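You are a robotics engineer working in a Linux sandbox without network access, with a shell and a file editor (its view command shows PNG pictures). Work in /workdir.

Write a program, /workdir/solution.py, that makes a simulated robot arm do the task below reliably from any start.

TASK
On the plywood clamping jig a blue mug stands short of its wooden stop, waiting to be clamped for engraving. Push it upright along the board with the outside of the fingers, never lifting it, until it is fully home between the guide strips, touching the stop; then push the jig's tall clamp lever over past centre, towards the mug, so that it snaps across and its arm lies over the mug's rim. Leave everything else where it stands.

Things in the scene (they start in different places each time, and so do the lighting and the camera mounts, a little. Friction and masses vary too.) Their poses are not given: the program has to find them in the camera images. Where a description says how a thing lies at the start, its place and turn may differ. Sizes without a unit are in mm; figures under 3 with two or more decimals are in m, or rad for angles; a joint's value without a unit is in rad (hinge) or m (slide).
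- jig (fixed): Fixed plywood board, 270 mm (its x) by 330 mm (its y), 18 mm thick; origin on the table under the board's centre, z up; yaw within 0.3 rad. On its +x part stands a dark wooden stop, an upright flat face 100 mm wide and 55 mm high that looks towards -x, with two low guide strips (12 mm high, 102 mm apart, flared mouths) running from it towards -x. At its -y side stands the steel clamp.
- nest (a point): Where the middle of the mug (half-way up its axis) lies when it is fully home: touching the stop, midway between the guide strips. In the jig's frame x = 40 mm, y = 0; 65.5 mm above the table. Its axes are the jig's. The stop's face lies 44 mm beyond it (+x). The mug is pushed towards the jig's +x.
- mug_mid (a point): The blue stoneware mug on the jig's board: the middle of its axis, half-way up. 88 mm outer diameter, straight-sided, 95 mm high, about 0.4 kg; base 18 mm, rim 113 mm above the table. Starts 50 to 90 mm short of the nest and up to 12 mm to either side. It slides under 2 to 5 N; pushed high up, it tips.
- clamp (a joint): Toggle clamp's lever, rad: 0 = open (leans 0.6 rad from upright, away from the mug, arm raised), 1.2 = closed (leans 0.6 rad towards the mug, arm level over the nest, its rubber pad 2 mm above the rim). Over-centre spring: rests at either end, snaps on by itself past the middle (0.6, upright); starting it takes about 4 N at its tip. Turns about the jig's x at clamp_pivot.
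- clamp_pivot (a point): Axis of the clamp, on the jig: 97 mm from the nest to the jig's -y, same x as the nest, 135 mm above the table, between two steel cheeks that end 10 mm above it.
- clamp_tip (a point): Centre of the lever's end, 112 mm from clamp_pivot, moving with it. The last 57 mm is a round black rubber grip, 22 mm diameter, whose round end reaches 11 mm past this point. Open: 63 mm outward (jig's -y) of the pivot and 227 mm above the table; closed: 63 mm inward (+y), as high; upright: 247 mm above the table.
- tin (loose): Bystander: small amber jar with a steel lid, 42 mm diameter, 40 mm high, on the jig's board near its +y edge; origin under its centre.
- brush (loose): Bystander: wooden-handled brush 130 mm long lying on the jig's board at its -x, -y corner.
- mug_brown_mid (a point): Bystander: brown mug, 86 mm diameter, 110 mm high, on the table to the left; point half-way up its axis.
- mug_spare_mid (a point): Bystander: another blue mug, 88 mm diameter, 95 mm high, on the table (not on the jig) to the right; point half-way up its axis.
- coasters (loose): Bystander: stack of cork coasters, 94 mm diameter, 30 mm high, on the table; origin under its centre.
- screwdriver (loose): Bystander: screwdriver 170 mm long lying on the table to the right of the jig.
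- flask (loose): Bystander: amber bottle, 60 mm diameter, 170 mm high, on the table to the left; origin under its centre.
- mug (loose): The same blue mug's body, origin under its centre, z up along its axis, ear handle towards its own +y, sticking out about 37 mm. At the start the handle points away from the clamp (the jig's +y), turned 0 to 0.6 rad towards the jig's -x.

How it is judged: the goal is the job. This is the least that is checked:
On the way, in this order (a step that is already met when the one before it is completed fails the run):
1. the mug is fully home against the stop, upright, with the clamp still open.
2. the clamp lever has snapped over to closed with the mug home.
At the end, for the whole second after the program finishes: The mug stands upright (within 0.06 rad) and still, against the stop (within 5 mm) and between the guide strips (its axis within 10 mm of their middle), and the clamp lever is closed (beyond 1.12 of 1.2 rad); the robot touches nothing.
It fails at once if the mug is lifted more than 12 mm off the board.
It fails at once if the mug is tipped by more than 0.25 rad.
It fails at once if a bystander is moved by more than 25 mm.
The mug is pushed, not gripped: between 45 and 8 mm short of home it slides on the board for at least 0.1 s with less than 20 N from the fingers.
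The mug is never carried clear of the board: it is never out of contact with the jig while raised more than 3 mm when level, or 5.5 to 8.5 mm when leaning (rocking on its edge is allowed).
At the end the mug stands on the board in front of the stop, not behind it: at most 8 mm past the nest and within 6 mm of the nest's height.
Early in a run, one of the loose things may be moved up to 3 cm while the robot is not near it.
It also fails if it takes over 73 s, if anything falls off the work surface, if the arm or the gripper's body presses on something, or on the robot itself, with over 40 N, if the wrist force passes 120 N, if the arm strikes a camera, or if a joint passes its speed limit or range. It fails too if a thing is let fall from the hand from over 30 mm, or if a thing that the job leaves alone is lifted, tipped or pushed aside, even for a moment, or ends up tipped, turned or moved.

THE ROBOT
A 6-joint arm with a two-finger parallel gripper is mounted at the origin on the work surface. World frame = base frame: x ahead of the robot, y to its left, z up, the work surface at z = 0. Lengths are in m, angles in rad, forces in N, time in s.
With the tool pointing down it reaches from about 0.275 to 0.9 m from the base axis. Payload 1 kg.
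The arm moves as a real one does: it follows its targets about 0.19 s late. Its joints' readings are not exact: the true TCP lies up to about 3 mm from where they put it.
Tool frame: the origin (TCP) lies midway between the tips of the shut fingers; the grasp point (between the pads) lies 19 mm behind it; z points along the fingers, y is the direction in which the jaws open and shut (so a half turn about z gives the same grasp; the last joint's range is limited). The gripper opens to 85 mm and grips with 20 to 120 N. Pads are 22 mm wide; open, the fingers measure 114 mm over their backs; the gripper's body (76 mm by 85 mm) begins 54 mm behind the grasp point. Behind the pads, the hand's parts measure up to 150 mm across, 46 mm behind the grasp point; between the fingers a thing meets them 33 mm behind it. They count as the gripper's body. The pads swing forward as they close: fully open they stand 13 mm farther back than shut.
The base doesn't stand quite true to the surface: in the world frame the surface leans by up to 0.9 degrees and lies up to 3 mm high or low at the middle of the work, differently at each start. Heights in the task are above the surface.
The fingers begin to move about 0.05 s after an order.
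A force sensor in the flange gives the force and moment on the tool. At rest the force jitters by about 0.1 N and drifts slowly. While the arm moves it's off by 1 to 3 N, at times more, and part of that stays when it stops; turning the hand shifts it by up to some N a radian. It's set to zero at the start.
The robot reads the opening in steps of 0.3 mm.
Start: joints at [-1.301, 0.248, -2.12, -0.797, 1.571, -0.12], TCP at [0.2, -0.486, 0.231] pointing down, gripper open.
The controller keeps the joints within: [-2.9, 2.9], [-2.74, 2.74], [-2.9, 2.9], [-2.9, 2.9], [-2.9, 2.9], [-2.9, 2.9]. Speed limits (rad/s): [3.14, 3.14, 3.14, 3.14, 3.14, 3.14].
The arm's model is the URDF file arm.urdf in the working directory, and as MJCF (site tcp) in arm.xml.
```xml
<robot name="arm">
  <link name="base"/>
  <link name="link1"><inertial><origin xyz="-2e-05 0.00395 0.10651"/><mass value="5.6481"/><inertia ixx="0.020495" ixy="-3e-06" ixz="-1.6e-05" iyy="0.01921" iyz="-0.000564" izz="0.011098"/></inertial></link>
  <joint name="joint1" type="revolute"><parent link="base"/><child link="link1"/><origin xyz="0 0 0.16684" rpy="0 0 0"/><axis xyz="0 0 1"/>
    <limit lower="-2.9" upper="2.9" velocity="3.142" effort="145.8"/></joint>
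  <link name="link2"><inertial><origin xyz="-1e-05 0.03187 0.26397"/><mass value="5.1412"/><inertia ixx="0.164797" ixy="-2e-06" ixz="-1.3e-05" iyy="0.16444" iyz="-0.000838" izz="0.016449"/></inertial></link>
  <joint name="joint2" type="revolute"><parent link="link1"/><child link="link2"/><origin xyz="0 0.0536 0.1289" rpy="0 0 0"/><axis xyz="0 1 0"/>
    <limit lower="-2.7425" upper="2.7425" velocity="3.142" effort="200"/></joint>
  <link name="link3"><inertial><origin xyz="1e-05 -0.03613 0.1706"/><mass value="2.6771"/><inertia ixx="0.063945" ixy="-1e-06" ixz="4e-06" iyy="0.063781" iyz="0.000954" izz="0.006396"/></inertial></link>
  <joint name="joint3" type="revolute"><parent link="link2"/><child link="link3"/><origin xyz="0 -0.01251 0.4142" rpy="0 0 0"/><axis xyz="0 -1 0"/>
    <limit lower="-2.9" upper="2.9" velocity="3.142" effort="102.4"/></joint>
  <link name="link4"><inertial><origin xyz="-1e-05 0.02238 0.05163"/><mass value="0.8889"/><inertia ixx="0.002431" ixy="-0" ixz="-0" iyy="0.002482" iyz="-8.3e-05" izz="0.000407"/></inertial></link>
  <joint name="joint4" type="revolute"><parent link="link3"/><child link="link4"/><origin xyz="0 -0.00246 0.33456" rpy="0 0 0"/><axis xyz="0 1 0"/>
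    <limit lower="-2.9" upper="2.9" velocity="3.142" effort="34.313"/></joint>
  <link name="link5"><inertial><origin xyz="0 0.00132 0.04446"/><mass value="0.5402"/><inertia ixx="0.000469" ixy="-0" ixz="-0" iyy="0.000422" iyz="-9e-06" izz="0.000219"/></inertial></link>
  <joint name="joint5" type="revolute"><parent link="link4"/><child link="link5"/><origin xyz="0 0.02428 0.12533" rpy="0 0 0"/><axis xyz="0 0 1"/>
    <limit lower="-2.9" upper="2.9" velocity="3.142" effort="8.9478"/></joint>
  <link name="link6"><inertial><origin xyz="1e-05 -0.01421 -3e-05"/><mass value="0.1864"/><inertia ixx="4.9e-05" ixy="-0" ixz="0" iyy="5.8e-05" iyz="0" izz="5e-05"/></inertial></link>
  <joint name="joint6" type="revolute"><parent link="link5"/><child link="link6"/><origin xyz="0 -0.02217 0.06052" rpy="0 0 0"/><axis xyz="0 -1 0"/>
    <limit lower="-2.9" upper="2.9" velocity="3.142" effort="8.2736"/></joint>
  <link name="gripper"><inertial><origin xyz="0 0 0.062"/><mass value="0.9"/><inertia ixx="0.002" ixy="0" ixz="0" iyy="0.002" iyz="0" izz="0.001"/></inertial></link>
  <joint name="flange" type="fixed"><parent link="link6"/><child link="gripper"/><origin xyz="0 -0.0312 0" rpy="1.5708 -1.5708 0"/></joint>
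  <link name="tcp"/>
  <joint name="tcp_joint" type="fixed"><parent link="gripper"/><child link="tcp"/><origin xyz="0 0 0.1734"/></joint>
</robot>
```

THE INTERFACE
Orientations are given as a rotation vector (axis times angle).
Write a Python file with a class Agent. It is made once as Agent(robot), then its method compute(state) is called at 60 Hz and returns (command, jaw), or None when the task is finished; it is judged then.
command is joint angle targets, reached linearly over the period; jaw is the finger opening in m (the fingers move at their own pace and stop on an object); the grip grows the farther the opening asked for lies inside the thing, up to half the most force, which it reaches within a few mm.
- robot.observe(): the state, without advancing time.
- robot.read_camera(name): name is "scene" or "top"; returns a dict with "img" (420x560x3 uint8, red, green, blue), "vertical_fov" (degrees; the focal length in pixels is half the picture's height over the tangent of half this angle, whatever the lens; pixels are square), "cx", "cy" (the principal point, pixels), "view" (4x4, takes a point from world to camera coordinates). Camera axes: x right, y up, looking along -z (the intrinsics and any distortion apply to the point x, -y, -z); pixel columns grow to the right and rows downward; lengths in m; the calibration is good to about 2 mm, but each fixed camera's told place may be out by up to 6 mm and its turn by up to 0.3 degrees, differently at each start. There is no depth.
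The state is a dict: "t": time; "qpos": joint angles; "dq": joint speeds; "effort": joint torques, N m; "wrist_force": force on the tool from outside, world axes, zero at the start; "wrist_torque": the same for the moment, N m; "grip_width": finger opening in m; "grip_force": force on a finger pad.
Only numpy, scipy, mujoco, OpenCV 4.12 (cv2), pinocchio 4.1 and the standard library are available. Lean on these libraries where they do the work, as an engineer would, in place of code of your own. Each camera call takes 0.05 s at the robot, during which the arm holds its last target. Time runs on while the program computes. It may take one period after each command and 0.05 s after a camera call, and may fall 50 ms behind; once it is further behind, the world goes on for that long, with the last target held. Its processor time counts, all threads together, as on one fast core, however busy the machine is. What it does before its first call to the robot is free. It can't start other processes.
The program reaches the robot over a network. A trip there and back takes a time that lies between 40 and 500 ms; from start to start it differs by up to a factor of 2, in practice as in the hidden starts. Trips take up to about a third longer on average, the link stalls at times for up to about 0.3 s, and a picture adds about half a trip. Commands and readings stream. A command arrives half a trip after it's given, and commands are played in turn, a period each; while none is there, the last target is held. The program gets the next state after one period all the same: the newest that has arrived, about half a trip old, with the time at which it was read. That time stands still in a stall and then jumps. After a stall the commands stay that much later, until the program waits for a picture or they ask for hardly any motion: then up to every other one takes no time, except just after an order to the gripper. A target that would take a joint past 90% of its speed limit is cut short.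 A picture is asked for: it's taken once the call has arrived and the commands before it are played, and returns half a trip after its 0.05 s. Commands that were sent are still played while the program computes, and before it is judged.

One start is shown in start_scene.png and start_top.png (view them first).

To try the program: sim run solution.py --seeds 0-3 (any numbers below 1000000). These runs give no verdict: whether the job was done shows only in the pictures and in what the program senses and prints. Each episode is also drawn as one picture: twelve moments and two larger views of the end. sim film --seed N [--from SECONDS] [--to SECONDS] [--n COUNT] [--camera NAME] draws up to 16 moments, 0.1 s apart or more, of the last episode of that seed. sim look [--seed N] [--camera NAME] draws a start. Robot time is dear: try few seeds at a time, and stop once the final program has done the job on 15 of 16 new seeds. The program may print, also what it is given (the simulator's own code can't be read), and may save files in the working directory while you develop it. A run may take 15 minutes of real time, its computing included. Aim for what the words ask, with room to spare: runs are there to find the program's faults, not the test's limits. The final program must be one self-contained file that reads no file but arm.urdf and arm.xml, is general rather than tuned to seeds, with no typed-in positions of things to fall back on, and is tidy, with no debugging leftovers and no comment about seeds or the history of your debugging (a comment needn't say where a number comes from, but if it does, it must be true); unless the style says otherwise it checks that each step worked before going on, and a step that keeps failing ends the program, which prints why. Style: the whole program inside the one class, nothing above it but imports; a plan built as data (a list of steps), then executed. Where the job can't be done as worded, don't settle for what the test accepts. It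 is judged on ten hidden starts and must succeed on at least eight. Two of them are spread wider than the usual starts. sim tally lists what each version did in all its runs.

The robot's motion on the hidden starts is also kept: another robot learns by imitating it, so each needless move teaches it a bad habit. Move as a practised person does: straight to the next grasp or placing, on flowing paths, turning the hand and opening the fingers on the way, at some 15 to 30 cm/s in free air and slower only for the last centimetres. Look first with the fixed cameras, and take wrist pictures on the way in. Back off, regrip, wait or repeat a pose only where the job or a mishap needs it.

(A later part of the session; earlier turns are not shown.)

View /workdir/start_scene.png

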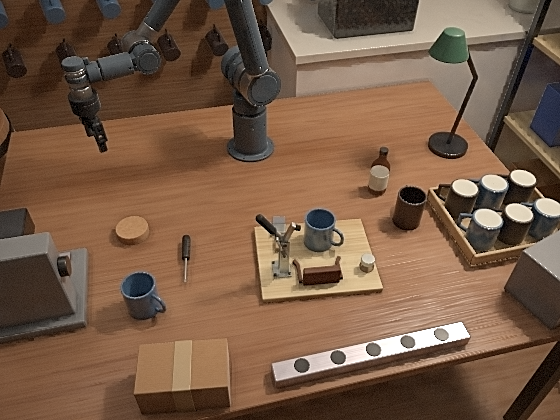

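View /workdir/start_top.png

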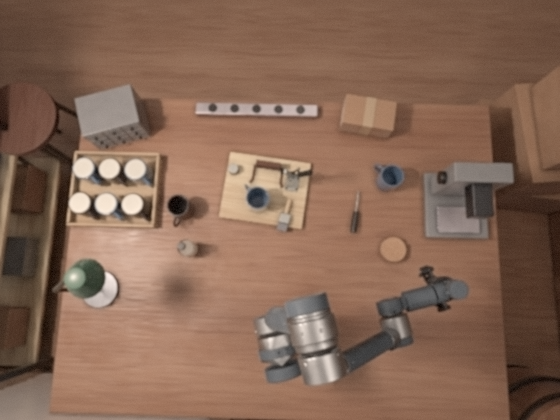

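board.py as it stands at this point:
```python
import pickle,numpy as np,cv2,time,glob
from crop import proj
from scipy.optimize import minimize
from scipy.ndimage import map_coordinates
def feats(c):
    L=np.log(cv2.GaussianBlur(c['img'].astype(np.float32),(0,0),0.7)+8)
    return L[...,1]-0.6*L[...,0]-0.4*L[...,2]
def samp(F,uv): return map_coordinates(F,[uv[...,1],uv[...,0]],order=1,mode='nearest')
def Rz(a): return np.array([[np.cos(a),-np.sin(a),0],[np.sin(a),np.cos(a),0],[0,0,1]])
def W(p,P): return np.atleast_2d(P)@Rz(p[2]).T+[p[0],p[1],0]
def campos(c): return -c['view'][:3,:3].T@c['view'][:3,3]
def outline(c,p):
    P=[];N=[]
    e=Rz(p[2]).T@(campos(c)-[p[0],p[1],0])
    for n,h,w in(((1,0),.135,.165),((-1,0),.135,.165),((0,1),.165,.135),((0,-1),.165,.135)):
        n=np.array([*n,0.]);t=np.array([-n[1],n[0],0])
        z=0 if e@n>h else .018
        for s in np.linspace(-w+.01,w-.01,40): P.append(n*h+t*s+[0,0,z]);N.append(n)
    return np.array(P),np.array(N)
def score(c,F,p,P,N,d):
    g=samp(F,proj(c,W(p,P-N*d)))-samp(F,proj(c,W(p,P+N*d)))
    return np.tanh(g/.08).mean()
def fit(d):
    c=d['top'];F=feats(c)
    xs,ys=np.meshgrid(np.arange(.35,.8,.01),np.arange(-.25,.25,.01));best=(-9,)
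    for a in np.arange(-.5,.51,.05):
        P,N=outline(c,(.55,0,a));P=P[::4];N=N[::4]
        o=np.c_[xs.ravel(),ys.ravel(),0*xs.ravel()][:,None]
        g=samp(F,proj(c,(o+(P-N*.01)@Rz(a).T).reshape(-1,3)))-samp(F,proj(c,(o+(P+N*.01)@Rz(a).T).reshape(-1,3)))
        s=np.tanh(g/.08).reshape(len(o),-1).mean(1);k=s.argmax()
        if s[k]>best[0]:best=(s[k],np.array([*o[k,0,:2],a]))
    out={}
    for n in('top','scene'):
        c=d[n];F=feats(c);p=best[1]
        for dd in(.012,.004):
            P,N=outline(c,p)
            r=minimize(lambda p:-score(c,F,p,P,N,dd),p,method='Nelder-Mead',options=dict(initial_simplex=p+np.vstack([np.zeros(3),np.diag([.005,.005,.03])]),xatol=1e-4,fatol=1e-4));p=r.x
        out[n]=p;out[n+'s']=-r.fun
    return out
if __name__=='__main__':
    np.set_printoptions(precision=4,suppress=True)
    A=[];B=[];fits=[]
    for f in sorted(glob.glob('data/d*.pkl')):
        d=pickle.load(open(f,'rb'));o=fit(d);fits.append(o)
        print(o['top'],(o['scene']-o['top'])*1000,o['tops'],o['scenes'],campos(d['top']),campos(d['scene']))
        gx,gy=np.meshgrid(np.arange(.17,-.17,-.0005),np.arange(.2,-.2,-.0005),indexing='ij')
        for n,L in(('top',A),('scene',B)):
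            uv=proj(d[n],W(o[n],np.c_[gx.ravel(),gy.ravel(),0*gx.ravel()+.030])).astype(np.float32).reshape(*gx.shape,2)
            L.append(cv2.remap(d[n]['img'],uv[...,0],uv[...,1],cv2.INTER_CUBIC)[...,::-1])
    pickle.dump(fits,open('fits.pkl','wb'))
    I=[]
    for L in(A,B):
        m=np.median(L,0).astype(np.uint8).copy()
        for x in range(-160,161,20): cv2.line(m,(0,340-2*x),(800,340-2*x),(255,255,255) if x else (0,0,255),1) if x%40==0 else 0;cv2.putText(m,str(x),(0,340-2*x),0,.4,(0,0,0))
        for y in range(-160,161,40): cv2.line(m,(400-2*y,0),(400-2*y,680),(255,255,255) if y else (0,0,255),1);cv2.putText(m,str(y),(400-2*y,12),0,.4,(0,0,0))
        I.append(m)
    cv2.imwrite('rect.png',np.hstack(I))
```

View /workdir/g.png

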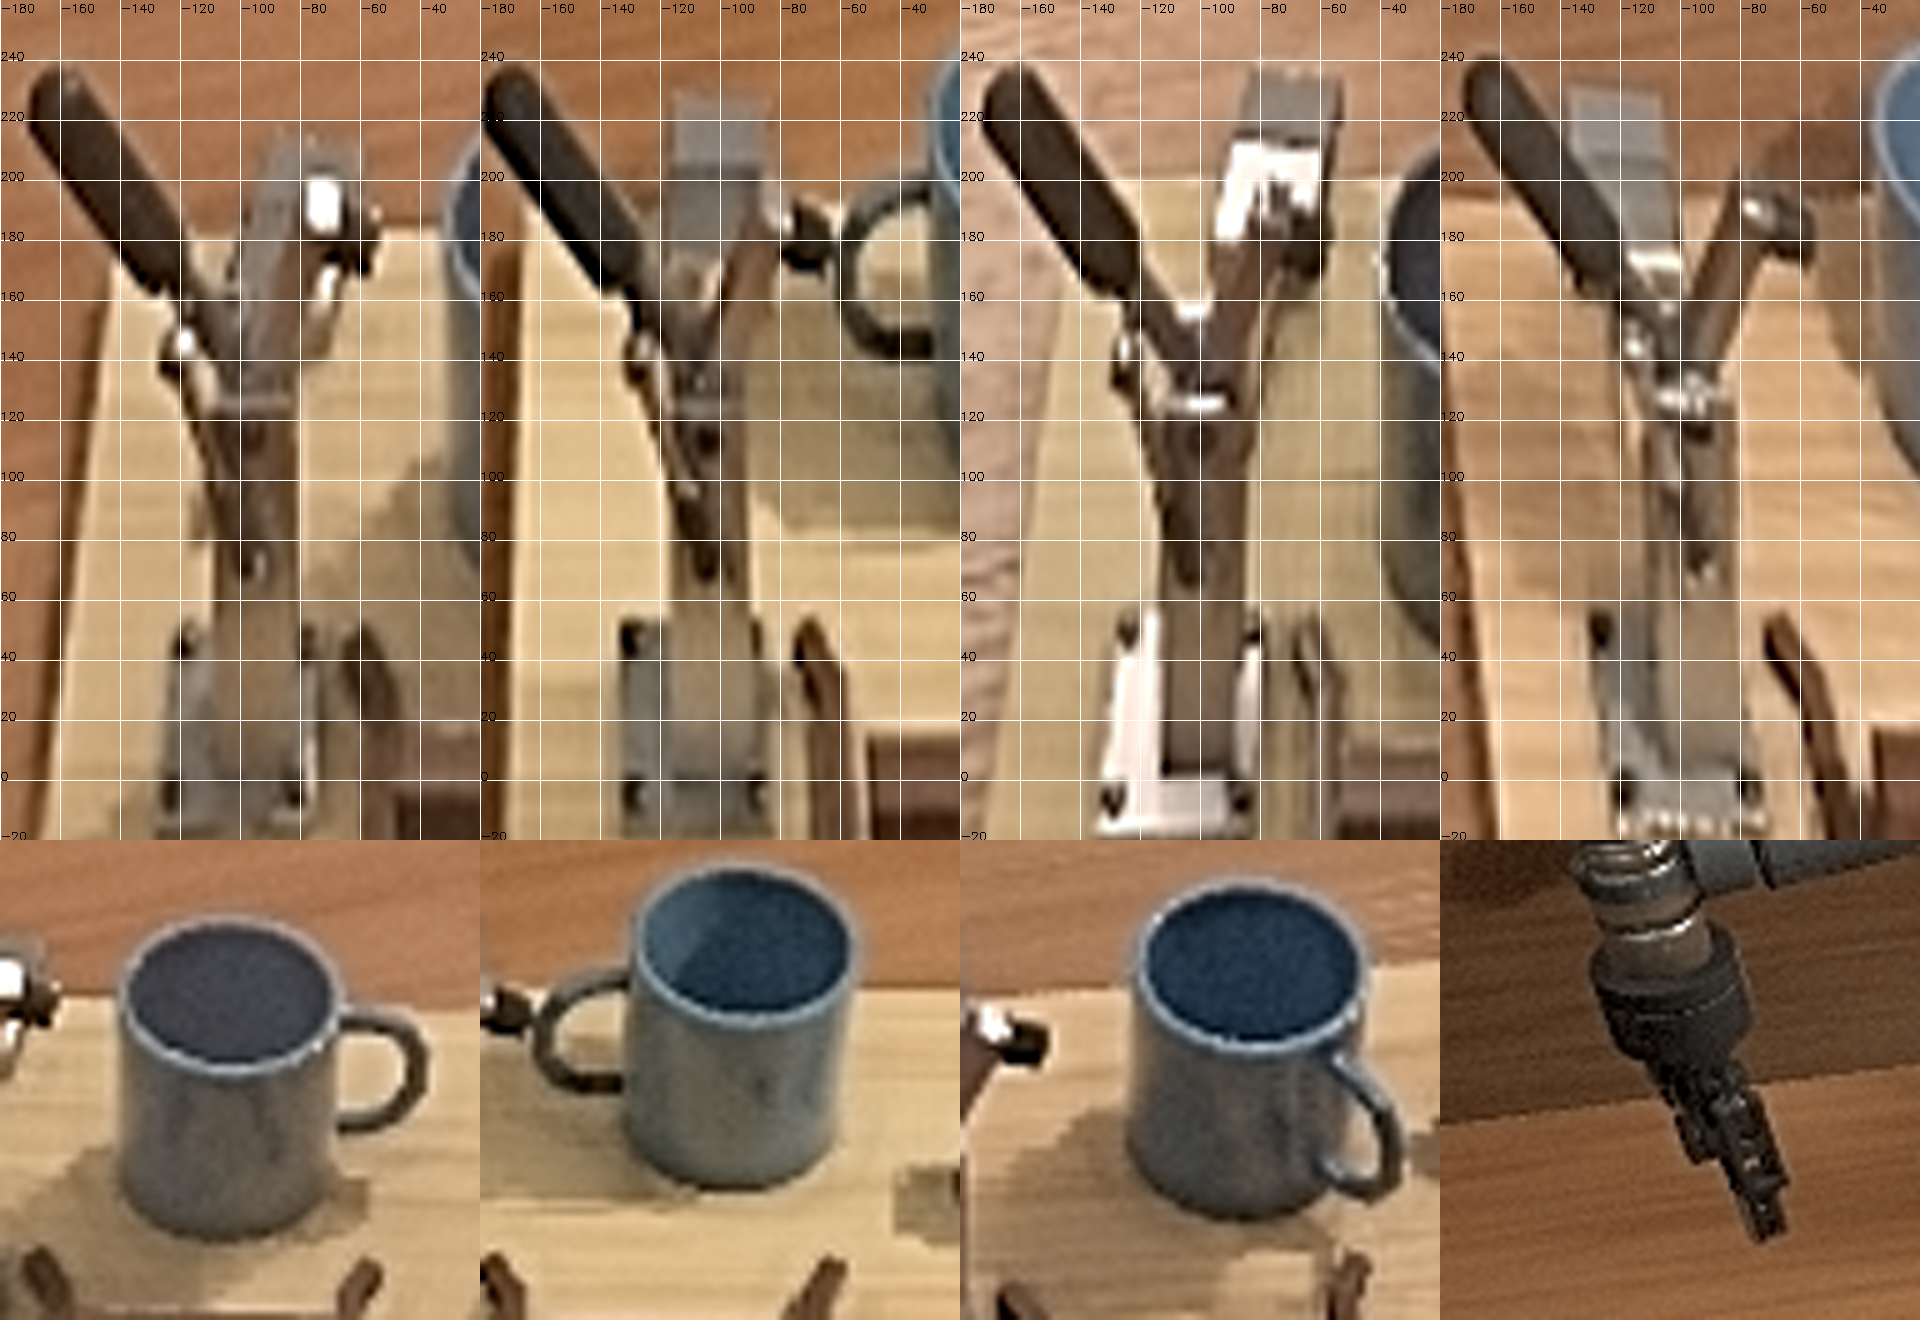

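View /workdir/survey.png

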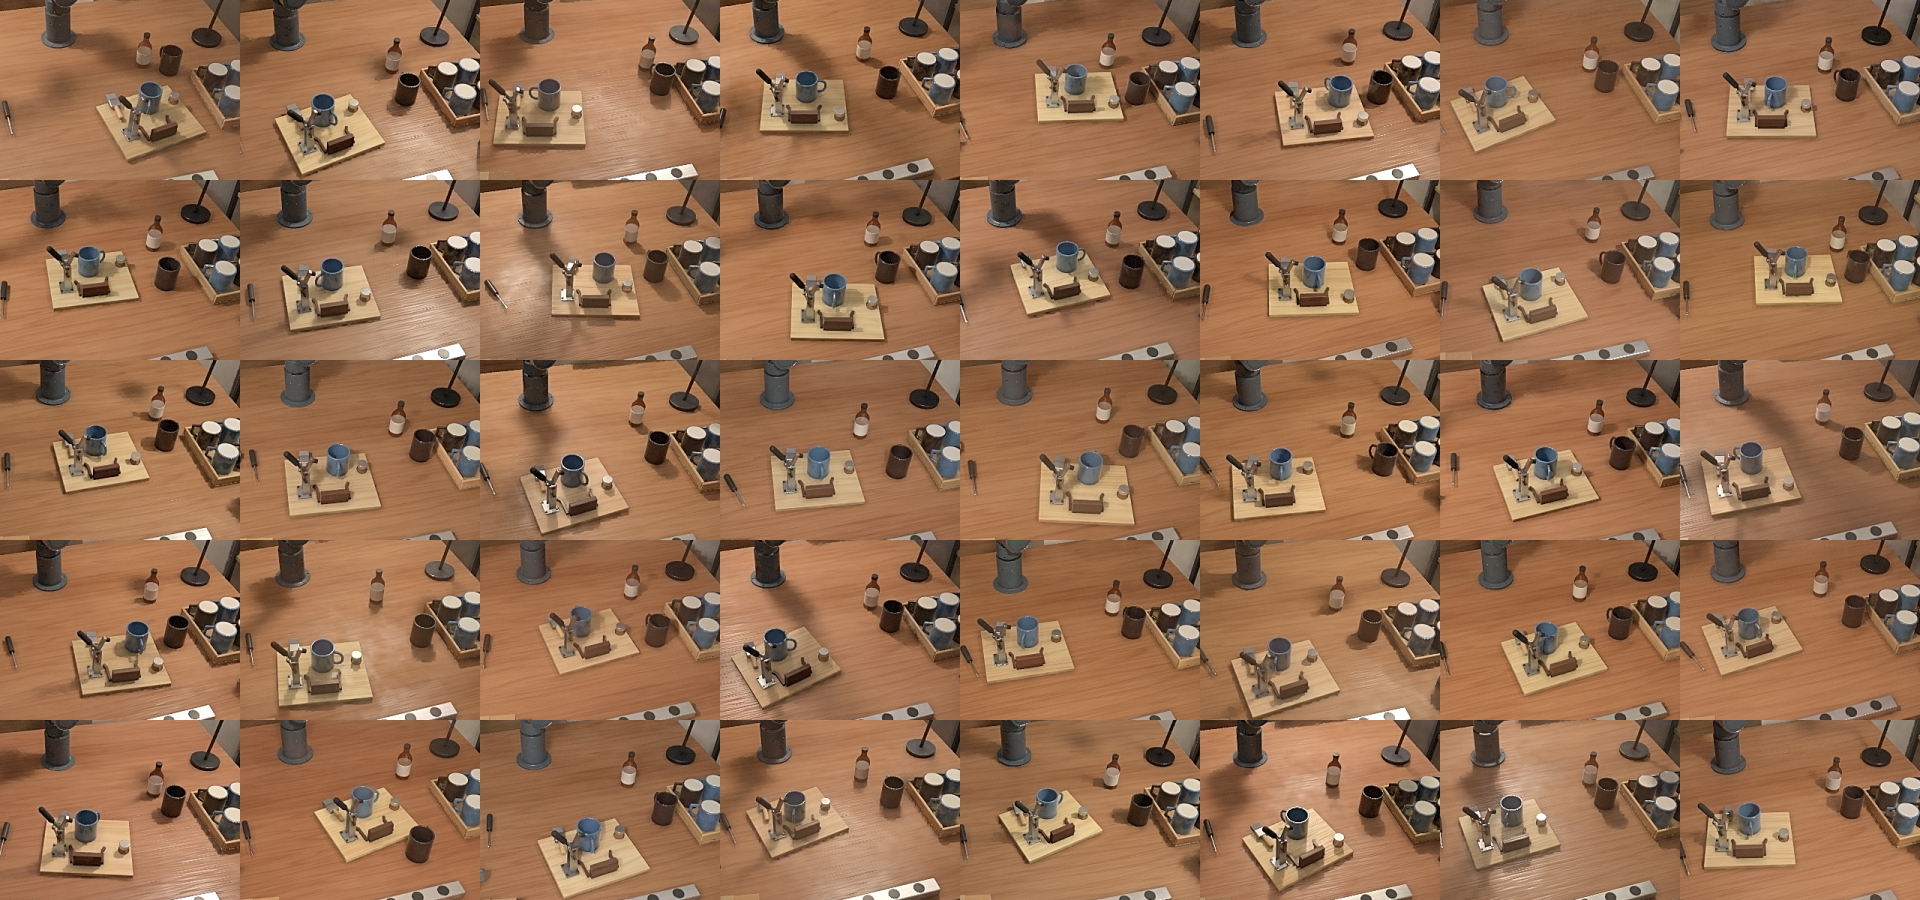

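```bash
cd /workdir; cat > vis.py <<'E'
import cv2
import numpy as np
from scipy.spatial.transform import Rotation


class Agent:
    BOARD = 0.018
    HALF = (0.135, 0.165)
    NEST = np.array([0.040, 0.0])
    MUG_R, RIM = 0.044, 0.113
    PIVOT = np.array([0.040, -0.097, 0.135])
    GUIDE = np.array([[0.084, 0.055], [0.042, 0.055], [0.018, 0.066]])

    # ------------------------------------------------------------------ geometry

    @staticmethod
    def unit(angle):
        """Horizontal unit vectors."""
        return np.stack([np.cos(angle), np.sin(angle), np.zeros_like(angle)], -1)

    @staticmethod
    def wrap(angle):
        return (angle + np.pi) % (2 * np.pi) - np.pi

    @staticmethod
    def frame(pose, z=0.0):
        """4x4 transform of a planar pose (x, y, yaw)."""
        c, s = np.cos(pose[2]), np.sin(pose[2])
        return np.array([[c, -s, 0, pose[0]], [s, c, 0, pose[1]], [0, 0, 1, z], [0, 0, 0, 1]])

    @staticmethod
    def place(poses, points):
        """Points (n, 3) carried by each of the planar poses (m, 3): (m, n, 3)."""
        c, s = np.cos(poses[:, 2:]), np.sin(poses[:, 2:])
        x, y, z = np.moveaxis(points, -1, 0)
        return np.stack([poses[:, :1] + c * x - s * y, poses[:, 1:2] + s * x + c * y, z + 0 * c], -1)

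    @staticmethod
    def grid(*axes):
        return np.stack(np.meshgrid(*axes, indexing="ij"), -1).reshape(-1, len(axes))

    def ear(self, n):
        """Centre line of the handle in the mug's frame (handle along +x)."""
        a = np.linspace(-1.35, 1.35, n)
        return np.c_[self.MUG_R + 0.032 * np.cos(a) ** 0.7, 0 * a, self.BOARD + 0.051 + 0.028 * np.sin(a)]

    def lever(self, angle, length):
        """Points of the clamp lever at a distance from its pivot."""
        lean = np.asarray(angle) - 0.6
        return self.PIVOT + np.asarray(length)[..., None] * np.stack([0 * lean, np.sin(lean), np.cos(lean)], -1)

    # ------------------------------------------------------------------ vision

    def develop(self, shot):
        """Feature images and the projection (from world coordinates) of a picture."""
        rgb = shot["img"].astype(np.float32)
        sharp = np.log(cv2.GaussianBlur(rgb, (0, 0), 0.7) + 10)
        r, g, b = cv2.split(np.log(cv2.GaussianBlur(rgb, (0, 0), 1.0) + 10))
        f = rgb.shape[0] / 2 / np.tan(np.radians(shot["vertical_fov"]) / 2)
        lens = np.array([[f, 0, -shot["cx"]], [0, -f, -shot["cy"]], [0, 0, -1]])
        light = np.ascontiguousarray(sharp[..., 1])
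        return {"world": lens @ shot["view"][:3], "focal": f,
                "light": light, "dark": -light, "yellow": 5 * (g - 0.5 * r - 0.5 * b), "grey": 2 * (b - r),
                "glaze": 1.5 * (b - r) - 0.6 * sharp[..., 0], "clear": np.ones_like(light)}

    @staticmethod
    def project(matrix, points):
        p = points @ matrix[:, :3].T + matrix[:, 3]
        return p[..., :2] / p[..., 2:]

    @staticmethod
    def eye(matrix):
        return -np.linalg.solve(matrix[:, :3], matrix[:, 3])

    @staticmethod
    def sample(image, pixels):
        flat = pixels.reshape(-1, pixels.shape[-2], 2).astype(np.float32)
        return cv2.remap(image, flat, None, cv2.INTER_LINEAR,
                         borderMode=cv2.BORDER_REPLICATE).reshape(pixels.shape[:-1])

    def across(self, view, feature, pixels, normals, reach):
        """A feature on a line and to both sides of it, and whether the arm leaves the place in view."""
        values = [self.sample(view[feature], pixels + k * reach * normals) for k in (-1, 0, 1)]
        return *values, self.sample(view["clear"], pixels)

    @staticmethod
    def normals(pixels):
        """Unit normals of a drawn curve: outward if it runs anticlockwise on the screen."""
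        t = np.gradient(pixels, axis=-2)
        return np.stack([-t[..., 1], t[..., 0]], -1) / (np.linalg.norm(t, axis=-1, keepdims=True) + 1e-9)

    def edge(self, view, matrix, feature, curve, reach=1.2):
        """Evidence, per point, that a feature is stronger inside an anticlockwise curve than outside."""
        pixels = self.project(matrix, curve)
        shift = reach * self.normals(pixels)
        step = self.sample(view[feature], pixels - shift) - self.sample(view[feature], pixels + shift)
        return np.tanh(step / 0.5) * self.sample(view["clear"], pixels)

    def ridge(self, view, matrix, feature, curve, reach):
        """Evidence, per point, that a feature is stronger on a curve than on both sides of it."""
        pixels = self.project(matrix, curve)
        left, mid, right, clear = self.across(view, feature, pixels, self.normals(pixels), reach)
        return np.tanh((mid - (left + right) / 2 - 0.3 * abs(left - right)) / 0.4) * clear

    def refine(self, score, pose, steps, rounds):
        """Maximise a score over planar poses on ever finer local grids."""
        steps = np.array(steps, float)
        for _ in range(rounds):
            poses = pose + self.grid(*[s * np.arange(-2, 3) if s else [0.0] for s in steps])
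            values = score(poses)
            pose, steps = poses[values.argmax()], steps / 2
        return pose, values.max()

    def board_score(self, view, poses, fine):
        hx, hy = self.HALF
        corners = np.array([[hx, -hy], [hx, hy], [-hx, hy], [-hx, -hy], [hx, -hy]])
        t = np.linspace(0.05, 0.95, 24 if fine else 6)[:, None]
        args = view, view["world"]
        total = 0
        for a, b in zip(corners, corners[1:]):
            side = self.place(poses, np.c_[a + t * (b - a), 0 * t + self.BOARD])
            evidence = self.edge(*args, "light", side) if fine else self.edge(*args, "yellow", side, 4)
            total = total + evidence.mean(1) / 4
        if fine:
            for sign in (1, -1):
                strip = np.r_[np.linspace(*self.GUIDE[:2], 6)[2:-1], np.linspace(*self.GUIDE[1:], 5)[:-1]]
                strip = np.c_[strip * [1, sign], np.full(len(strip), self.BOARD + 0.007)]
                total = total + 0.1 * self.ridge(*args, "dark", self.place(poses, strip), 3).mean(1)
        return total

    def find_jig(self, views):
        """Fit the board in each camera, so that what stands on it is measured free of the camera's offset."""
        poses = self.grid(np.arange(0.34, 0.78, 0.016), np.arange(-0.28, 0.34, 0.016), np.arange(-0.48, 0.5, 0.08))
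        rough = poses[self.board_score(views["top"], poses, False).argmax()]
        fits = {}
        for name, view in views.items():
            pose, outline = self.refine(lambda p: self.board_score(view, p, False), rough, (0.008, 0.008, 0.03), 2)
            pose, fine = self.refine(lambda p: self.board_score(view, p, True), pose, (0.004, 0.004, 0.014), 5)
            fits[name] = pose, outline, fine
        return fits

    def cylinder_score(self, view, poses, feature, radius, low, high, reach=1.2):
        """Evidence for the outline of an upright cylinder at each pose, in the jig's frame."""
        matrix = view["jig"]
        towards = self.eye(matrix)[:2] - poses[:, :2].mean(0)
        facing = np.arctan2(towards[1], towards[0])
        spots = poses * [1, 1, 0]
        half = np.linspace(-1.45, 1.45, 12)
        up = np.array([0, 0, 1.0])
        rise = np.linspace(low, high, 8)[1:-1, None] * up
        curves = [radius * self.unit(facing + half) + low * up, radius * self.unit(facing + np.pi + half) + high * up]
        if np.linalg.norm(towards) > 0.5 * self.eye(matrix)[2]:
            curves += [radius * self.unit(facing + np.pi / 2) + rise, radius * self.unit(facing - np.pi / 2) + rise[::-1]]
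        return np.hstack([self.edge(view, matrix, feature, self.place(spots, c), reach) for c in curves]).mean(1)

    def find_cylinder(self, views, xs, ys, *shape):
        def score(poses, reach=1.2):
            return sum(self.cylinder_score(v, poses, *shape, reach) for v in views) / len(views)
        poses = self.grid(xs, ys, [0.0])
        step = (xs[1] - xs[0]) / 2
        return self.refine(score, poses[score(poses, 2.5).argmax()], (step, step, 0), 3)

    def mug_score(self, view, poses):
        """The mug's outline against the wood, and the dark mouth inside its rim."""
        mouth = (self.MUG_R - 0.005) * self.unit(np.linspace(0, 2 * np.pi, 24)) + [0, 0, self.RIM]
        return (self.cylinder_score(view, poses, "glaze", self.MUG_R, self.BOARD, self.RIM)
                + 0.5 * self.edge(view, view["jig"], "dark", self.place(poses * [1, 1, 0], mouth), 1.0).mean(1))

    def handle_score(self, view, centre, angles):
        """Evidence for the handle at each angle: glaze against wood, or relief in front of the mug's wall."""
        matrix = view["jig"]
        curve = self.place(np.c_[np.tile(centre, (len(angles), 1)), angles], self.ear(15))
        ring = np.r_[centre, 0] + self.MUG_R * self.unit(np.linspace(0, 2 * np.pi, 32))
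        body = self.project(matrix, np.r_[ring + [0, 0, self.BOARD], ring + [0, 0, self.RIM]])
        cover = np.zeros_like(view["clear"])
        cv2.fillConvexPoly(cover, cv2.convexHull((16 * body).astype(np.int32)), 1.0, shift=4)
        pixels = self.project(matrix, curve)
        covered = np.minimum(1, 2 * self.sample(cv2.blur(cover, (3, 3)), pixels))
        towards = self.eye(matrix)[:2] - centre
        if np.linalg.norm(towards) < 0.5 * self.eye(matrix)[2]:
            side = self.project(matrix, curve + 0.013 * self.unit(angles + np.pi / 2)[:, None]) - pixels
            left, mid, right, clear = self.across(view, "glaze", pixels, side, 1)
            return (np.tanh((mid - (left + right) / 2) / 0.4) * clear * (1 - covered)).mean(1)
        in_front = (self.unit(angles)[:, :2] @ towards > 0)[:, None]
        relief = np.maximum(*[self.ridge(view, matrix, f, curve, 2.0) for f in ("light", "dark")])
        return (self.ridge(view, matrix, "glaze", curve, 2.8) * (1 - covered)
                + 0.7 * np.maximum(relief, 0) * covered * in_front).mean(1)

    def find_mug(self, views, guess=None):
        """The mug's centre and handle angle in the jig's frame, and how well they fit."""
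        def score(poses):
            return sum(self.mug_score(v, poses) for v in views) / len(views)
        if guess is None:
            poses = self.grid(np.arange(-0.11, 0.05, 0.005), np.arange(-0.07, 0.135, 0.005), [0.0])
        else:
            poses = guess + self.grid(*2 * [np.arange(-0.04, 0.041, 0.004)], [0.0])
        pose, quality = self.refine(score, poses[score(poses).argmax()], (0.002, 0.002, 0), 3)
        angles = np.radians(np.arange(-180.0, 180, 2))
        evidence = [self.handle_score(v, pose[:2], angles) for v in views]
        return np.r_[pose[:2], angles[sum(evidence).argmax()]], quality, evidence

    def brush_score(self, view, poses):
        """The brush's grey head (origin in its middle) and its wooden handle along +x."""
        t = np.linspace(-0.8, 0.8, 6)
        z = 0 * t + self.BOARD + 0.010
        head = [np.c_[0.033 * t, 0 * t - 0.018, z], np.c_[0 * t + 0.033, 0.018 * t, z],
                np.c_[-0.033 * t, 0 * t + 0.018, z], np.c_[0 * t - 0.033, -0.018 * t, z]]
        args = view, view["jig"]
        return (sum(self.edge(*args, "grey", self.place(poses, c), 2).mean(1) for c in head) / 4
                - 0.5 * self.ridge(*args, "yellow", self.place(poses, np.c_[0.068 + 0.028 * t, 0 * t, z]), 4).mean(1))

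    def find_brush(self, views):
        def score(poses):
            return sum(self.brush_score(v, poses) for v in views) / len(views)
        poses = self.grid(np.arange(-0.17, -0.07, 0.008), np.arange(-0.15, -0.04, 0.008), np.arange(-0.6, 0.61, 0.15))
        return self.refine(score, poses[score(poses).argmax()], (0.004, 0.004, 0.07), 2)
E
cat > tvis.py <<'E'
import pickle,glob,time,sys,numpy as np,cv2
from vis import Agent
A=Agent();np.set_printoptions(precision=3,suppress=True,linewidth=200)
T={'top':[],'scene':[]};res=[]
for i,f in enumerate(sorted(glob.glob('data/d*.pkl'))+sorted(glob.glob('looks/l*.pkl'))):
    d=pickle.load(open(f,'rb'));t0=time.process_time()
    V={n:A.develop(d[n]) for n in('top','scene')}
    if i>=8:
        import board;o=board.fit(d)
        # uncalibrated pictures: search wide in the scene view
        ps=o['top']+A.grid(np.arange(-.1,.1,.01),np.arange(-.1,.1,.01),np.arange(-.08,.09,.04));p=ps[A.board_score(V['scene'],ps,False).argmax()]
        V['scene']['world']=V['scene']['world']@A.frame(p)@np.linalg.inv(A.frame(o['top']));t0=time.process_time()
    F=A.find_jig(V);t1=time.process_time()
    for n in V:V[n]['jig']=V[n]['world']@A.frame(F[n][0])
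    vs=list(V.values())
    m,q,ev=A.find_mug(vs);t2=time.process_time()
    mt=A.find_mug([V['top']]);ms=A.find_mug([V['scene']])
    t3=time.process_time()
    tin=A.find_cylinder(vs,np.arange(-.12,.13,.006),np.arange(.08,.165,.006),'grey',.021,.048,.058)
    fl=A.find_cylinder(vs,np.arange(-.36,.1,.01),np.arange(.1,.36,.01),'grey',.03,.025,.085)
    bm=A.find_cylinder(vs,np.arange(-.25,.2,.01),np.arange(.19,.34,.01),'dark',.043,0,.11)
    br=A.find_brush([V['top']]);t4=time.process_time()
    res.append(dict(jig=F['top'][0],mug=m,tin=tin,fl=fl,bm=bm,br=br))
    print(i,(F['scene'][0]-F['top'][0])*1000 if i<8 else '',np.array([F['top'][1:],F['scene'][1:]]).ravel(),'mug',(m*[1e3,1e3,57.3]).round(),'%.2f'%q,'s-t',((ms[0]-mt[0])*[1e3,1e3,57.3]).round(1),np.array([ev[0].max(),ev[1].max()]),'q',np.array([tin[1],fl[1],bm[1],br[1]]),np.array([t1-t0,t2-t1,t4-t3]).round(2))
    for n in V:
        M=V[n]['jig'];u,v=A.project(M,np.array([-.04,.07,.04])).astype(int);h=80 if n=='scene' else 64;k=320/(2*h)
        im=cv2.resize(d[n]['img'][v-h:v+h,u-h:u+h,::-1],(320,320),interpolation=cv2.INTER_CUBIC)
        def dr(P,c):
            for p in (A.project(M,P)-[u-h,v-h]+.5)*k-.5: cv2.circle(im,tuple((p*8).astype(int)),4,c,-1,cv2.LINE_AA,3)
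        ring=A.unit(np.linspace(0,6.28,16))
        dr(A.place(m[None],np.r_[A.ear(7),ring*.044+[0,0,.113]])[0],(0,255,255))
        for o,r,z in((tin,.021,.058),(fl,.03,.085),(bm,.043,.11)): dr(A.place(o[0][None],ring*r+[0,0,z])[0],(0,255,0) if o[1]>.3 else (0,0,255))
        dr(A.place(br[0][None],np.array([[-.033,-.018,.028],[-.033,.018,.028],[.033,.018,.028],[.033,-.018,.028],[.097,0,.028]]))[0],(255,0,255))
        dr(np.r_[A.lever(0,[.06,.112]),A.grid([-.135,.135],[-.165,.165],[.018])],(0,0,255))
        cv2.putText(im,str(i),(2,14),0,.5,(255,255,255));T[n].append(im)
pickle.dump(res,open('layouts.pkl','wb'))
for n in T:
  for j in(0,24): cv2.imwrite(f'v_{n}{j}.png',np.vstack([np.hstack(T[n][i:i+6]) for i in range(j,j+24,6)]))
E
OMP_NUM_THREADS=1 python tvis.py
```

View /workdir/v_scene0.png

```text
0 [-2.5   3.25 15.  ] [0.438 0.697 0.416 0.552] mug [-47.   7.  92.] 0.86 s-t [-8.5  1.   0. ] [0.467 0.61 ] q [0.45  0.405 0.586 0.71 ] [0.1  0.03 0.04]
1 [ 15.  -11.   -7.5] [0.579 0.663 0.561 0.695] mug [-71.  66.  -6.] 0.94 s-t [-1.5  1.5  0. ] [0.357 0.145] q [0.473 0.309 0.315 0.714] [0.11 0.03 0.05]
2 [16.25 -2.25 -6.  ] [0.392 0.697 0.353 0.393] mug [-93.  29. -84.] 0.66 s-t [-28.    0.5   4. ] [0.523 0.583] q [0.329 0.398 0.412 0.718] [0.11 0.03 0.05]
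3 [4.25  0.75  4.625] [0.342 0.635 0.326 0.736] mug [-54.  34. -10.] 0.95 s-t [2.5 1.5 0. ] [0.337 0.259] q [0.401 0.135 0.149 0.674] [0.09 0.02 0.06]
4 [ 2.5  -1.25 10.5 ] [0.481 0.609 0.47  0.536] mug [-22.   3. 132.] 0.85 s-t [-1.5 -1.   2. ] [0.392 0.164] q [0.475 0.201 0.109 0.684] [0.09 0.03 0.05]
5 [ 4.25  -4.25   7.875] [0.329 0.659 0.314 0.713] mug [-56.  33.  34.] 0.94 s-t [-5.5  2.5  0. ] [0.364 0.546] q [0.438 0.513 0.519 0.639] [0.13 0.03 0.06]
6 [ 22.75   -2.25  -12.625] [0.238 0.496 0.211 0.222] mug [-85.  29. -16.] 0.58 s-t [-30.5  -3.    0. ] [0.308 0.202] q [0.316 0.29  0.476 0.657] [0.13 0.04 0.06]
7 [-11.5    8.25   1.5 ] [0.293 0.633 0.267 0.706] mug [-60.  35. 176.] 0.93 s-t [  -0.5    1.5 -214. ] [0.415 0.032] q [0.477 0.577 0.566 0.631] [0.13 0.03 0.05]
8  [0.389 0.571 0.377 0.634] mug [-60.  26. -34.] 0.85 s-t [-4.5  3.  -6. ] [0.513 0.36 ] q [0.497 0.589 0.557 0.716] [0.07 0.02 0.03]
9  [0.44  0.732 0.465 0.393] mug [-83.   3.  14.] 0.72 s-t [-27.   -1.5   0. ] [0.578 0.297] q [0.26  0.135 0.508 0.757] [0.11 0.04 0.06]
10  [0.409 0.589 0.372 0.557] mug [-65.  37. -96.] 0.80 s-t [-5.  0.  2.] [0.501 0.462] q [0.497 0.157 0.082 0.64 ] [0.1  0.03 0.06]
11  [0.424 0.657 0.379 0.65 ] mug [-51.  10.  92.] 0.94 s-t [-7.  -2.5  0. ] [0.484 0.75 ] q [0.488 0.462 0.581 0.741] [0.11 0.04 0.06]
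12  [0.529 0.704 0.49  0.863] mug [ -42.   -5. -162.] 0.89 s-t [ -1.   2. 166.] [0.434 0.105] q [0.543 0.625 0.417 0.757] [0.12 0.04 0.06]
13  [0.292 0.65  0.231 0.558] mug [ -63.   83. -142.] 0.89 s-t [-8.  5.  0.] [0.228 0.446] q [0.467 0.448 0.505 0.612] [0.09 0.03 0.06]
14  [0.401 0.66  0.305 0.618] mug [-57.   5.  64.] 0.85 s-t [-2.  -0.5  0. ] [0.515 0.471] q [0.397 0.15  0.071 0.651] [0.11 0.04 0.05]
15  [0.374 0.592 0.367 0.748] mug [-46.  20. -24.] 0.87 s-t [-1. -2. -2.] [0.488 0.256] q [0.503 0.668 0.583 0.627] [0.07 0.02 0.03]
16  [0.523 0.663 0.461 0.789] mug [-45.   1. 110.] 0.93 s-t [-7.5  0.5 -2. ] [0.48  0.516] q [0.484 0.678 0.665 0.715] [0.12 0.04 0.07]
17  [0.355 0.604 0.367 0.618] mug [-62.  24. -62.] 0.91 s-t [-5.5  3.5  0. ] [0.44  0.638] q [0.351 0.441 0.151 0.615] [0.08 0.02 0.04]
18  [0.31  0.65  0.293 0.622] mug [ -67.   41. -178.] 0.90 s-t [  2.    0.5 142. ] [0.463 0.046] q [0.461 0.465 0.553 0.621] [0.08 0.02 0.03]
19  [0.491 0.653 0.506 0.846] mug [-52.  -6.  -4.] 0.88 s-t [ 1.  1. -2.] [0.405 0.267] q [0.483 0.238 0.515 0.716] [0.11 0.04 0.07]
20  [0.523 0.675 0.471 0.683] mug [-67.  57.  86.] 0.90 s-t [-8.5  2.5  2. ] [0.467 0.773] q [0.532 0.512 0.631 0.677] [0.12 0.04 0.07]
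21  [0.478 0.511 0.474 0.653] mug [-35.  11.  14.] 0.87 s-t [ -3.5   2.  -10. ] [0.321 0.185] q [0.491 0.49  0.56  0.647] [0.11 0.04 0.05]
22  [0.498 0.641 0.471 0.653] mug [-40.   4. 144.] 0.88 s-t [   0.5   -0.5 -228. ] [0.361 0.088] q [0.436 0.207 0.587 0.668] [0.12 0.04 0.05]
23  [0.44  0.689 0.385 0.789] mug [-42.   2.  -8.] 0.90 s-t [-1.5 -1.5  8. ] [0.534 0.271] q [0.404 0.586 0.566 0.669] [0.12 0.04 0.06]
24  [0.378 0.67  0.374 0.237] mug [-64.  30.  -8.] 0.66 s-t [-6.5 34.5 -8. ] [0.285 0.334] q [0.275 0.444 0.476 0.711] [0.13 0.04 0.06]
25  [0.314 0.527 0.24  0.699] mug [-65.  38.  -8.] 0.86 s-t [-0.5  0.  -2. ] [0.332 0.236] q [0.473 0.617 0.092 0.651] [0.12 0.04 0.06]
26  [0.192 0.571 0.199 0.604] mug [-58.  21.  24.] 0.91 s-t [-2.5  1.   0. ] [0.393 0.675] q [0.445 0.158 0.126 0.59 ] [0.1  0.04 0.06]
27  [0.443 0.533 0.405 0.606] mug [-31.  16.   2.] 0.91 s-t [3.5 1.5 0. ] [0.335 0.195] q [0.461 0.636 0.657 0.649] [0.07 0.03 0.04]
28  [0.403 0.678 0.322 0.675] mug [-71.  18. 162.] 0.86 s-t [  -2.    2. -262.] [0.356 0.063] q [0.499 0.278 0.544 0.659] [0.07 0.02 0.04]
29  [0.355 0.659 0.292 0.742] mug [-62.  25.  -4.] 0.98 s-t [ 1.5 -2.   2. ] [0.346 0.205] q [0.52  0.527 0.118 0.752] [0.1  0.02 0.04]
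30  [0.485 0.637 0.477 0.336] mug [-71.  21. -10.] 0.72 s-t [-24.    0.5  -2. ] [0.449 0.305] q [0.362 0.598 0.472 0.696] [0.07 0.02 0.03]
31  [0.34  0.691 0.315 0.733] mug [ -57.   22. -130.] 0.90 s-t [-5.   0.5  4. ] [0.442 0.527] q [0.409 0.152 0.118 0.596] [0.07 0.02 0.04]
32  [0.405 0.57  0.402 0.711] mug [-70.  84.   0.] 0.95 s-t [ 5. -2. -2.] [0.372 0.23 ] q [0.494 0.449 0.617 0.636] [0.07 0.03 0.05]
33  [0.449 0.614 0.436 0.625] mug [-33.   5.  70.] 0.84 s-t [1.5 0.5 0. ] [0.45  0.598] q [0.494 0.149 0.112 0.678] [0.08 0.02 0.03]
34  [0.351 0.567 0.291 0.646] mug [-52. -11. 172.] 0.72 s-t [  -3.     0.5 -226. ] [0.337 0.093] q [0.47  0.55  0.47  0.647] [0.11 0.03 0.06]
35  [0.366 0.519 0.418 0.618] mug [-61.  -7.  58.] 0.87 s-t [-3. -1.  0.] [0.446 0.789] q [0.431 0.164 0.074 0.526] [0.09 0.03 0.03]
36  [0.372 0.538 0.303 0.658] mug [-42.  17. -26.] 0.90 s-t [ 0.   2.5 -2. ] [0.393 0.183] q [0.454 0.194 0.082 0.664] [0.07 0.02 0.04]
37  [0.174 0.608 0.178 0.636] mug [-62.   8. -36.] 0.88 s-t [1.5 1.5 2. ] [0.442 0.215] q [0.384 0.496 0.111 0.637] [0.07 0.02 0.03]
38  [0.541 0.664 0.482 0.659] mug [-48. -10. -38.] 0.77 s-t [-3.   0.5 10. ] [0.46 0.23] q [0.412 0.625 0.483 0.692] [0.06 0.02 0.04]
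39  [0.416 0.652 0.303 0.487] mug [-32.   5.  18.] 0.88 s-t [-4.   1.5  0. ] [0.467 0.079] q [0.436 0.192 0.083 0.707] [0.07 0.02 0.04]
40  [0.436 0.632 0.444 0.748] mug [-50.  -6. 142.] 0.93 s-t [  -1.     2.5 -256. ] [0.4   0.119] q [0.408 0.439 0.638 0.61 ] [0.08 0.03 0.05]
41  [0.536 0.662 0.415 0.4  ] mug [-67.  13.  92.] 0.64 s-t [-15.5   8.   -2. ] [0.295 0.303] q [0.355 0.47  0.13  0.608] [0.07 0.02 0.03]
42  [0.365 0.605 0.345 0.683] mug [-55.   6. -12.] 0.78 s-t [-7.   1.5  0. ] [0.406 0.203] q [0.396 0.678 0.565 0.597] [0.07 0.02 0.03]
43  [0.331 0.561 0.251 0.594] mug [-22.   4. -30.] 0.83 s-t [-3.  2.  4.] [0.415 0.121] q [0.431 0.216 0.178 0.646] [0.09 0.03 0.04]
44  [0.458 0.678 0.423 0.728] mug [-57.  20.  94.] 0.93 s-t [2. 0. 2.] [0.532 0.442] q [0.437 0.557 0.614 0.781] [0.07 0.02 0.04]
45  [0.467 0.627 0.482 0.596] mug [ -57.   34. -158.] 0.89 s-t [1.5 1.5 2. ] [0.332 0.245] q [0.48  0.355 0.515 0.639] [0.07 0.02 0.04]
46  [0.38  0.606 0.386 0.286] mug [-72.  35. -28.] 0.69 s-t [-23.5   0.   -2. ] [0.569 0.168] q [0.366 0.127 0.088 0.581] [0.08 0.03 0.05]
47  [0.476 0.69  0.423 0.737] mug [-53.   2.   6.] 0.96 s-t [-0.5 -1.  -8. ] [0.36  0.205] q [0.417 0.188 0.091 0.723] [0.07 0.02 0.03]
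```

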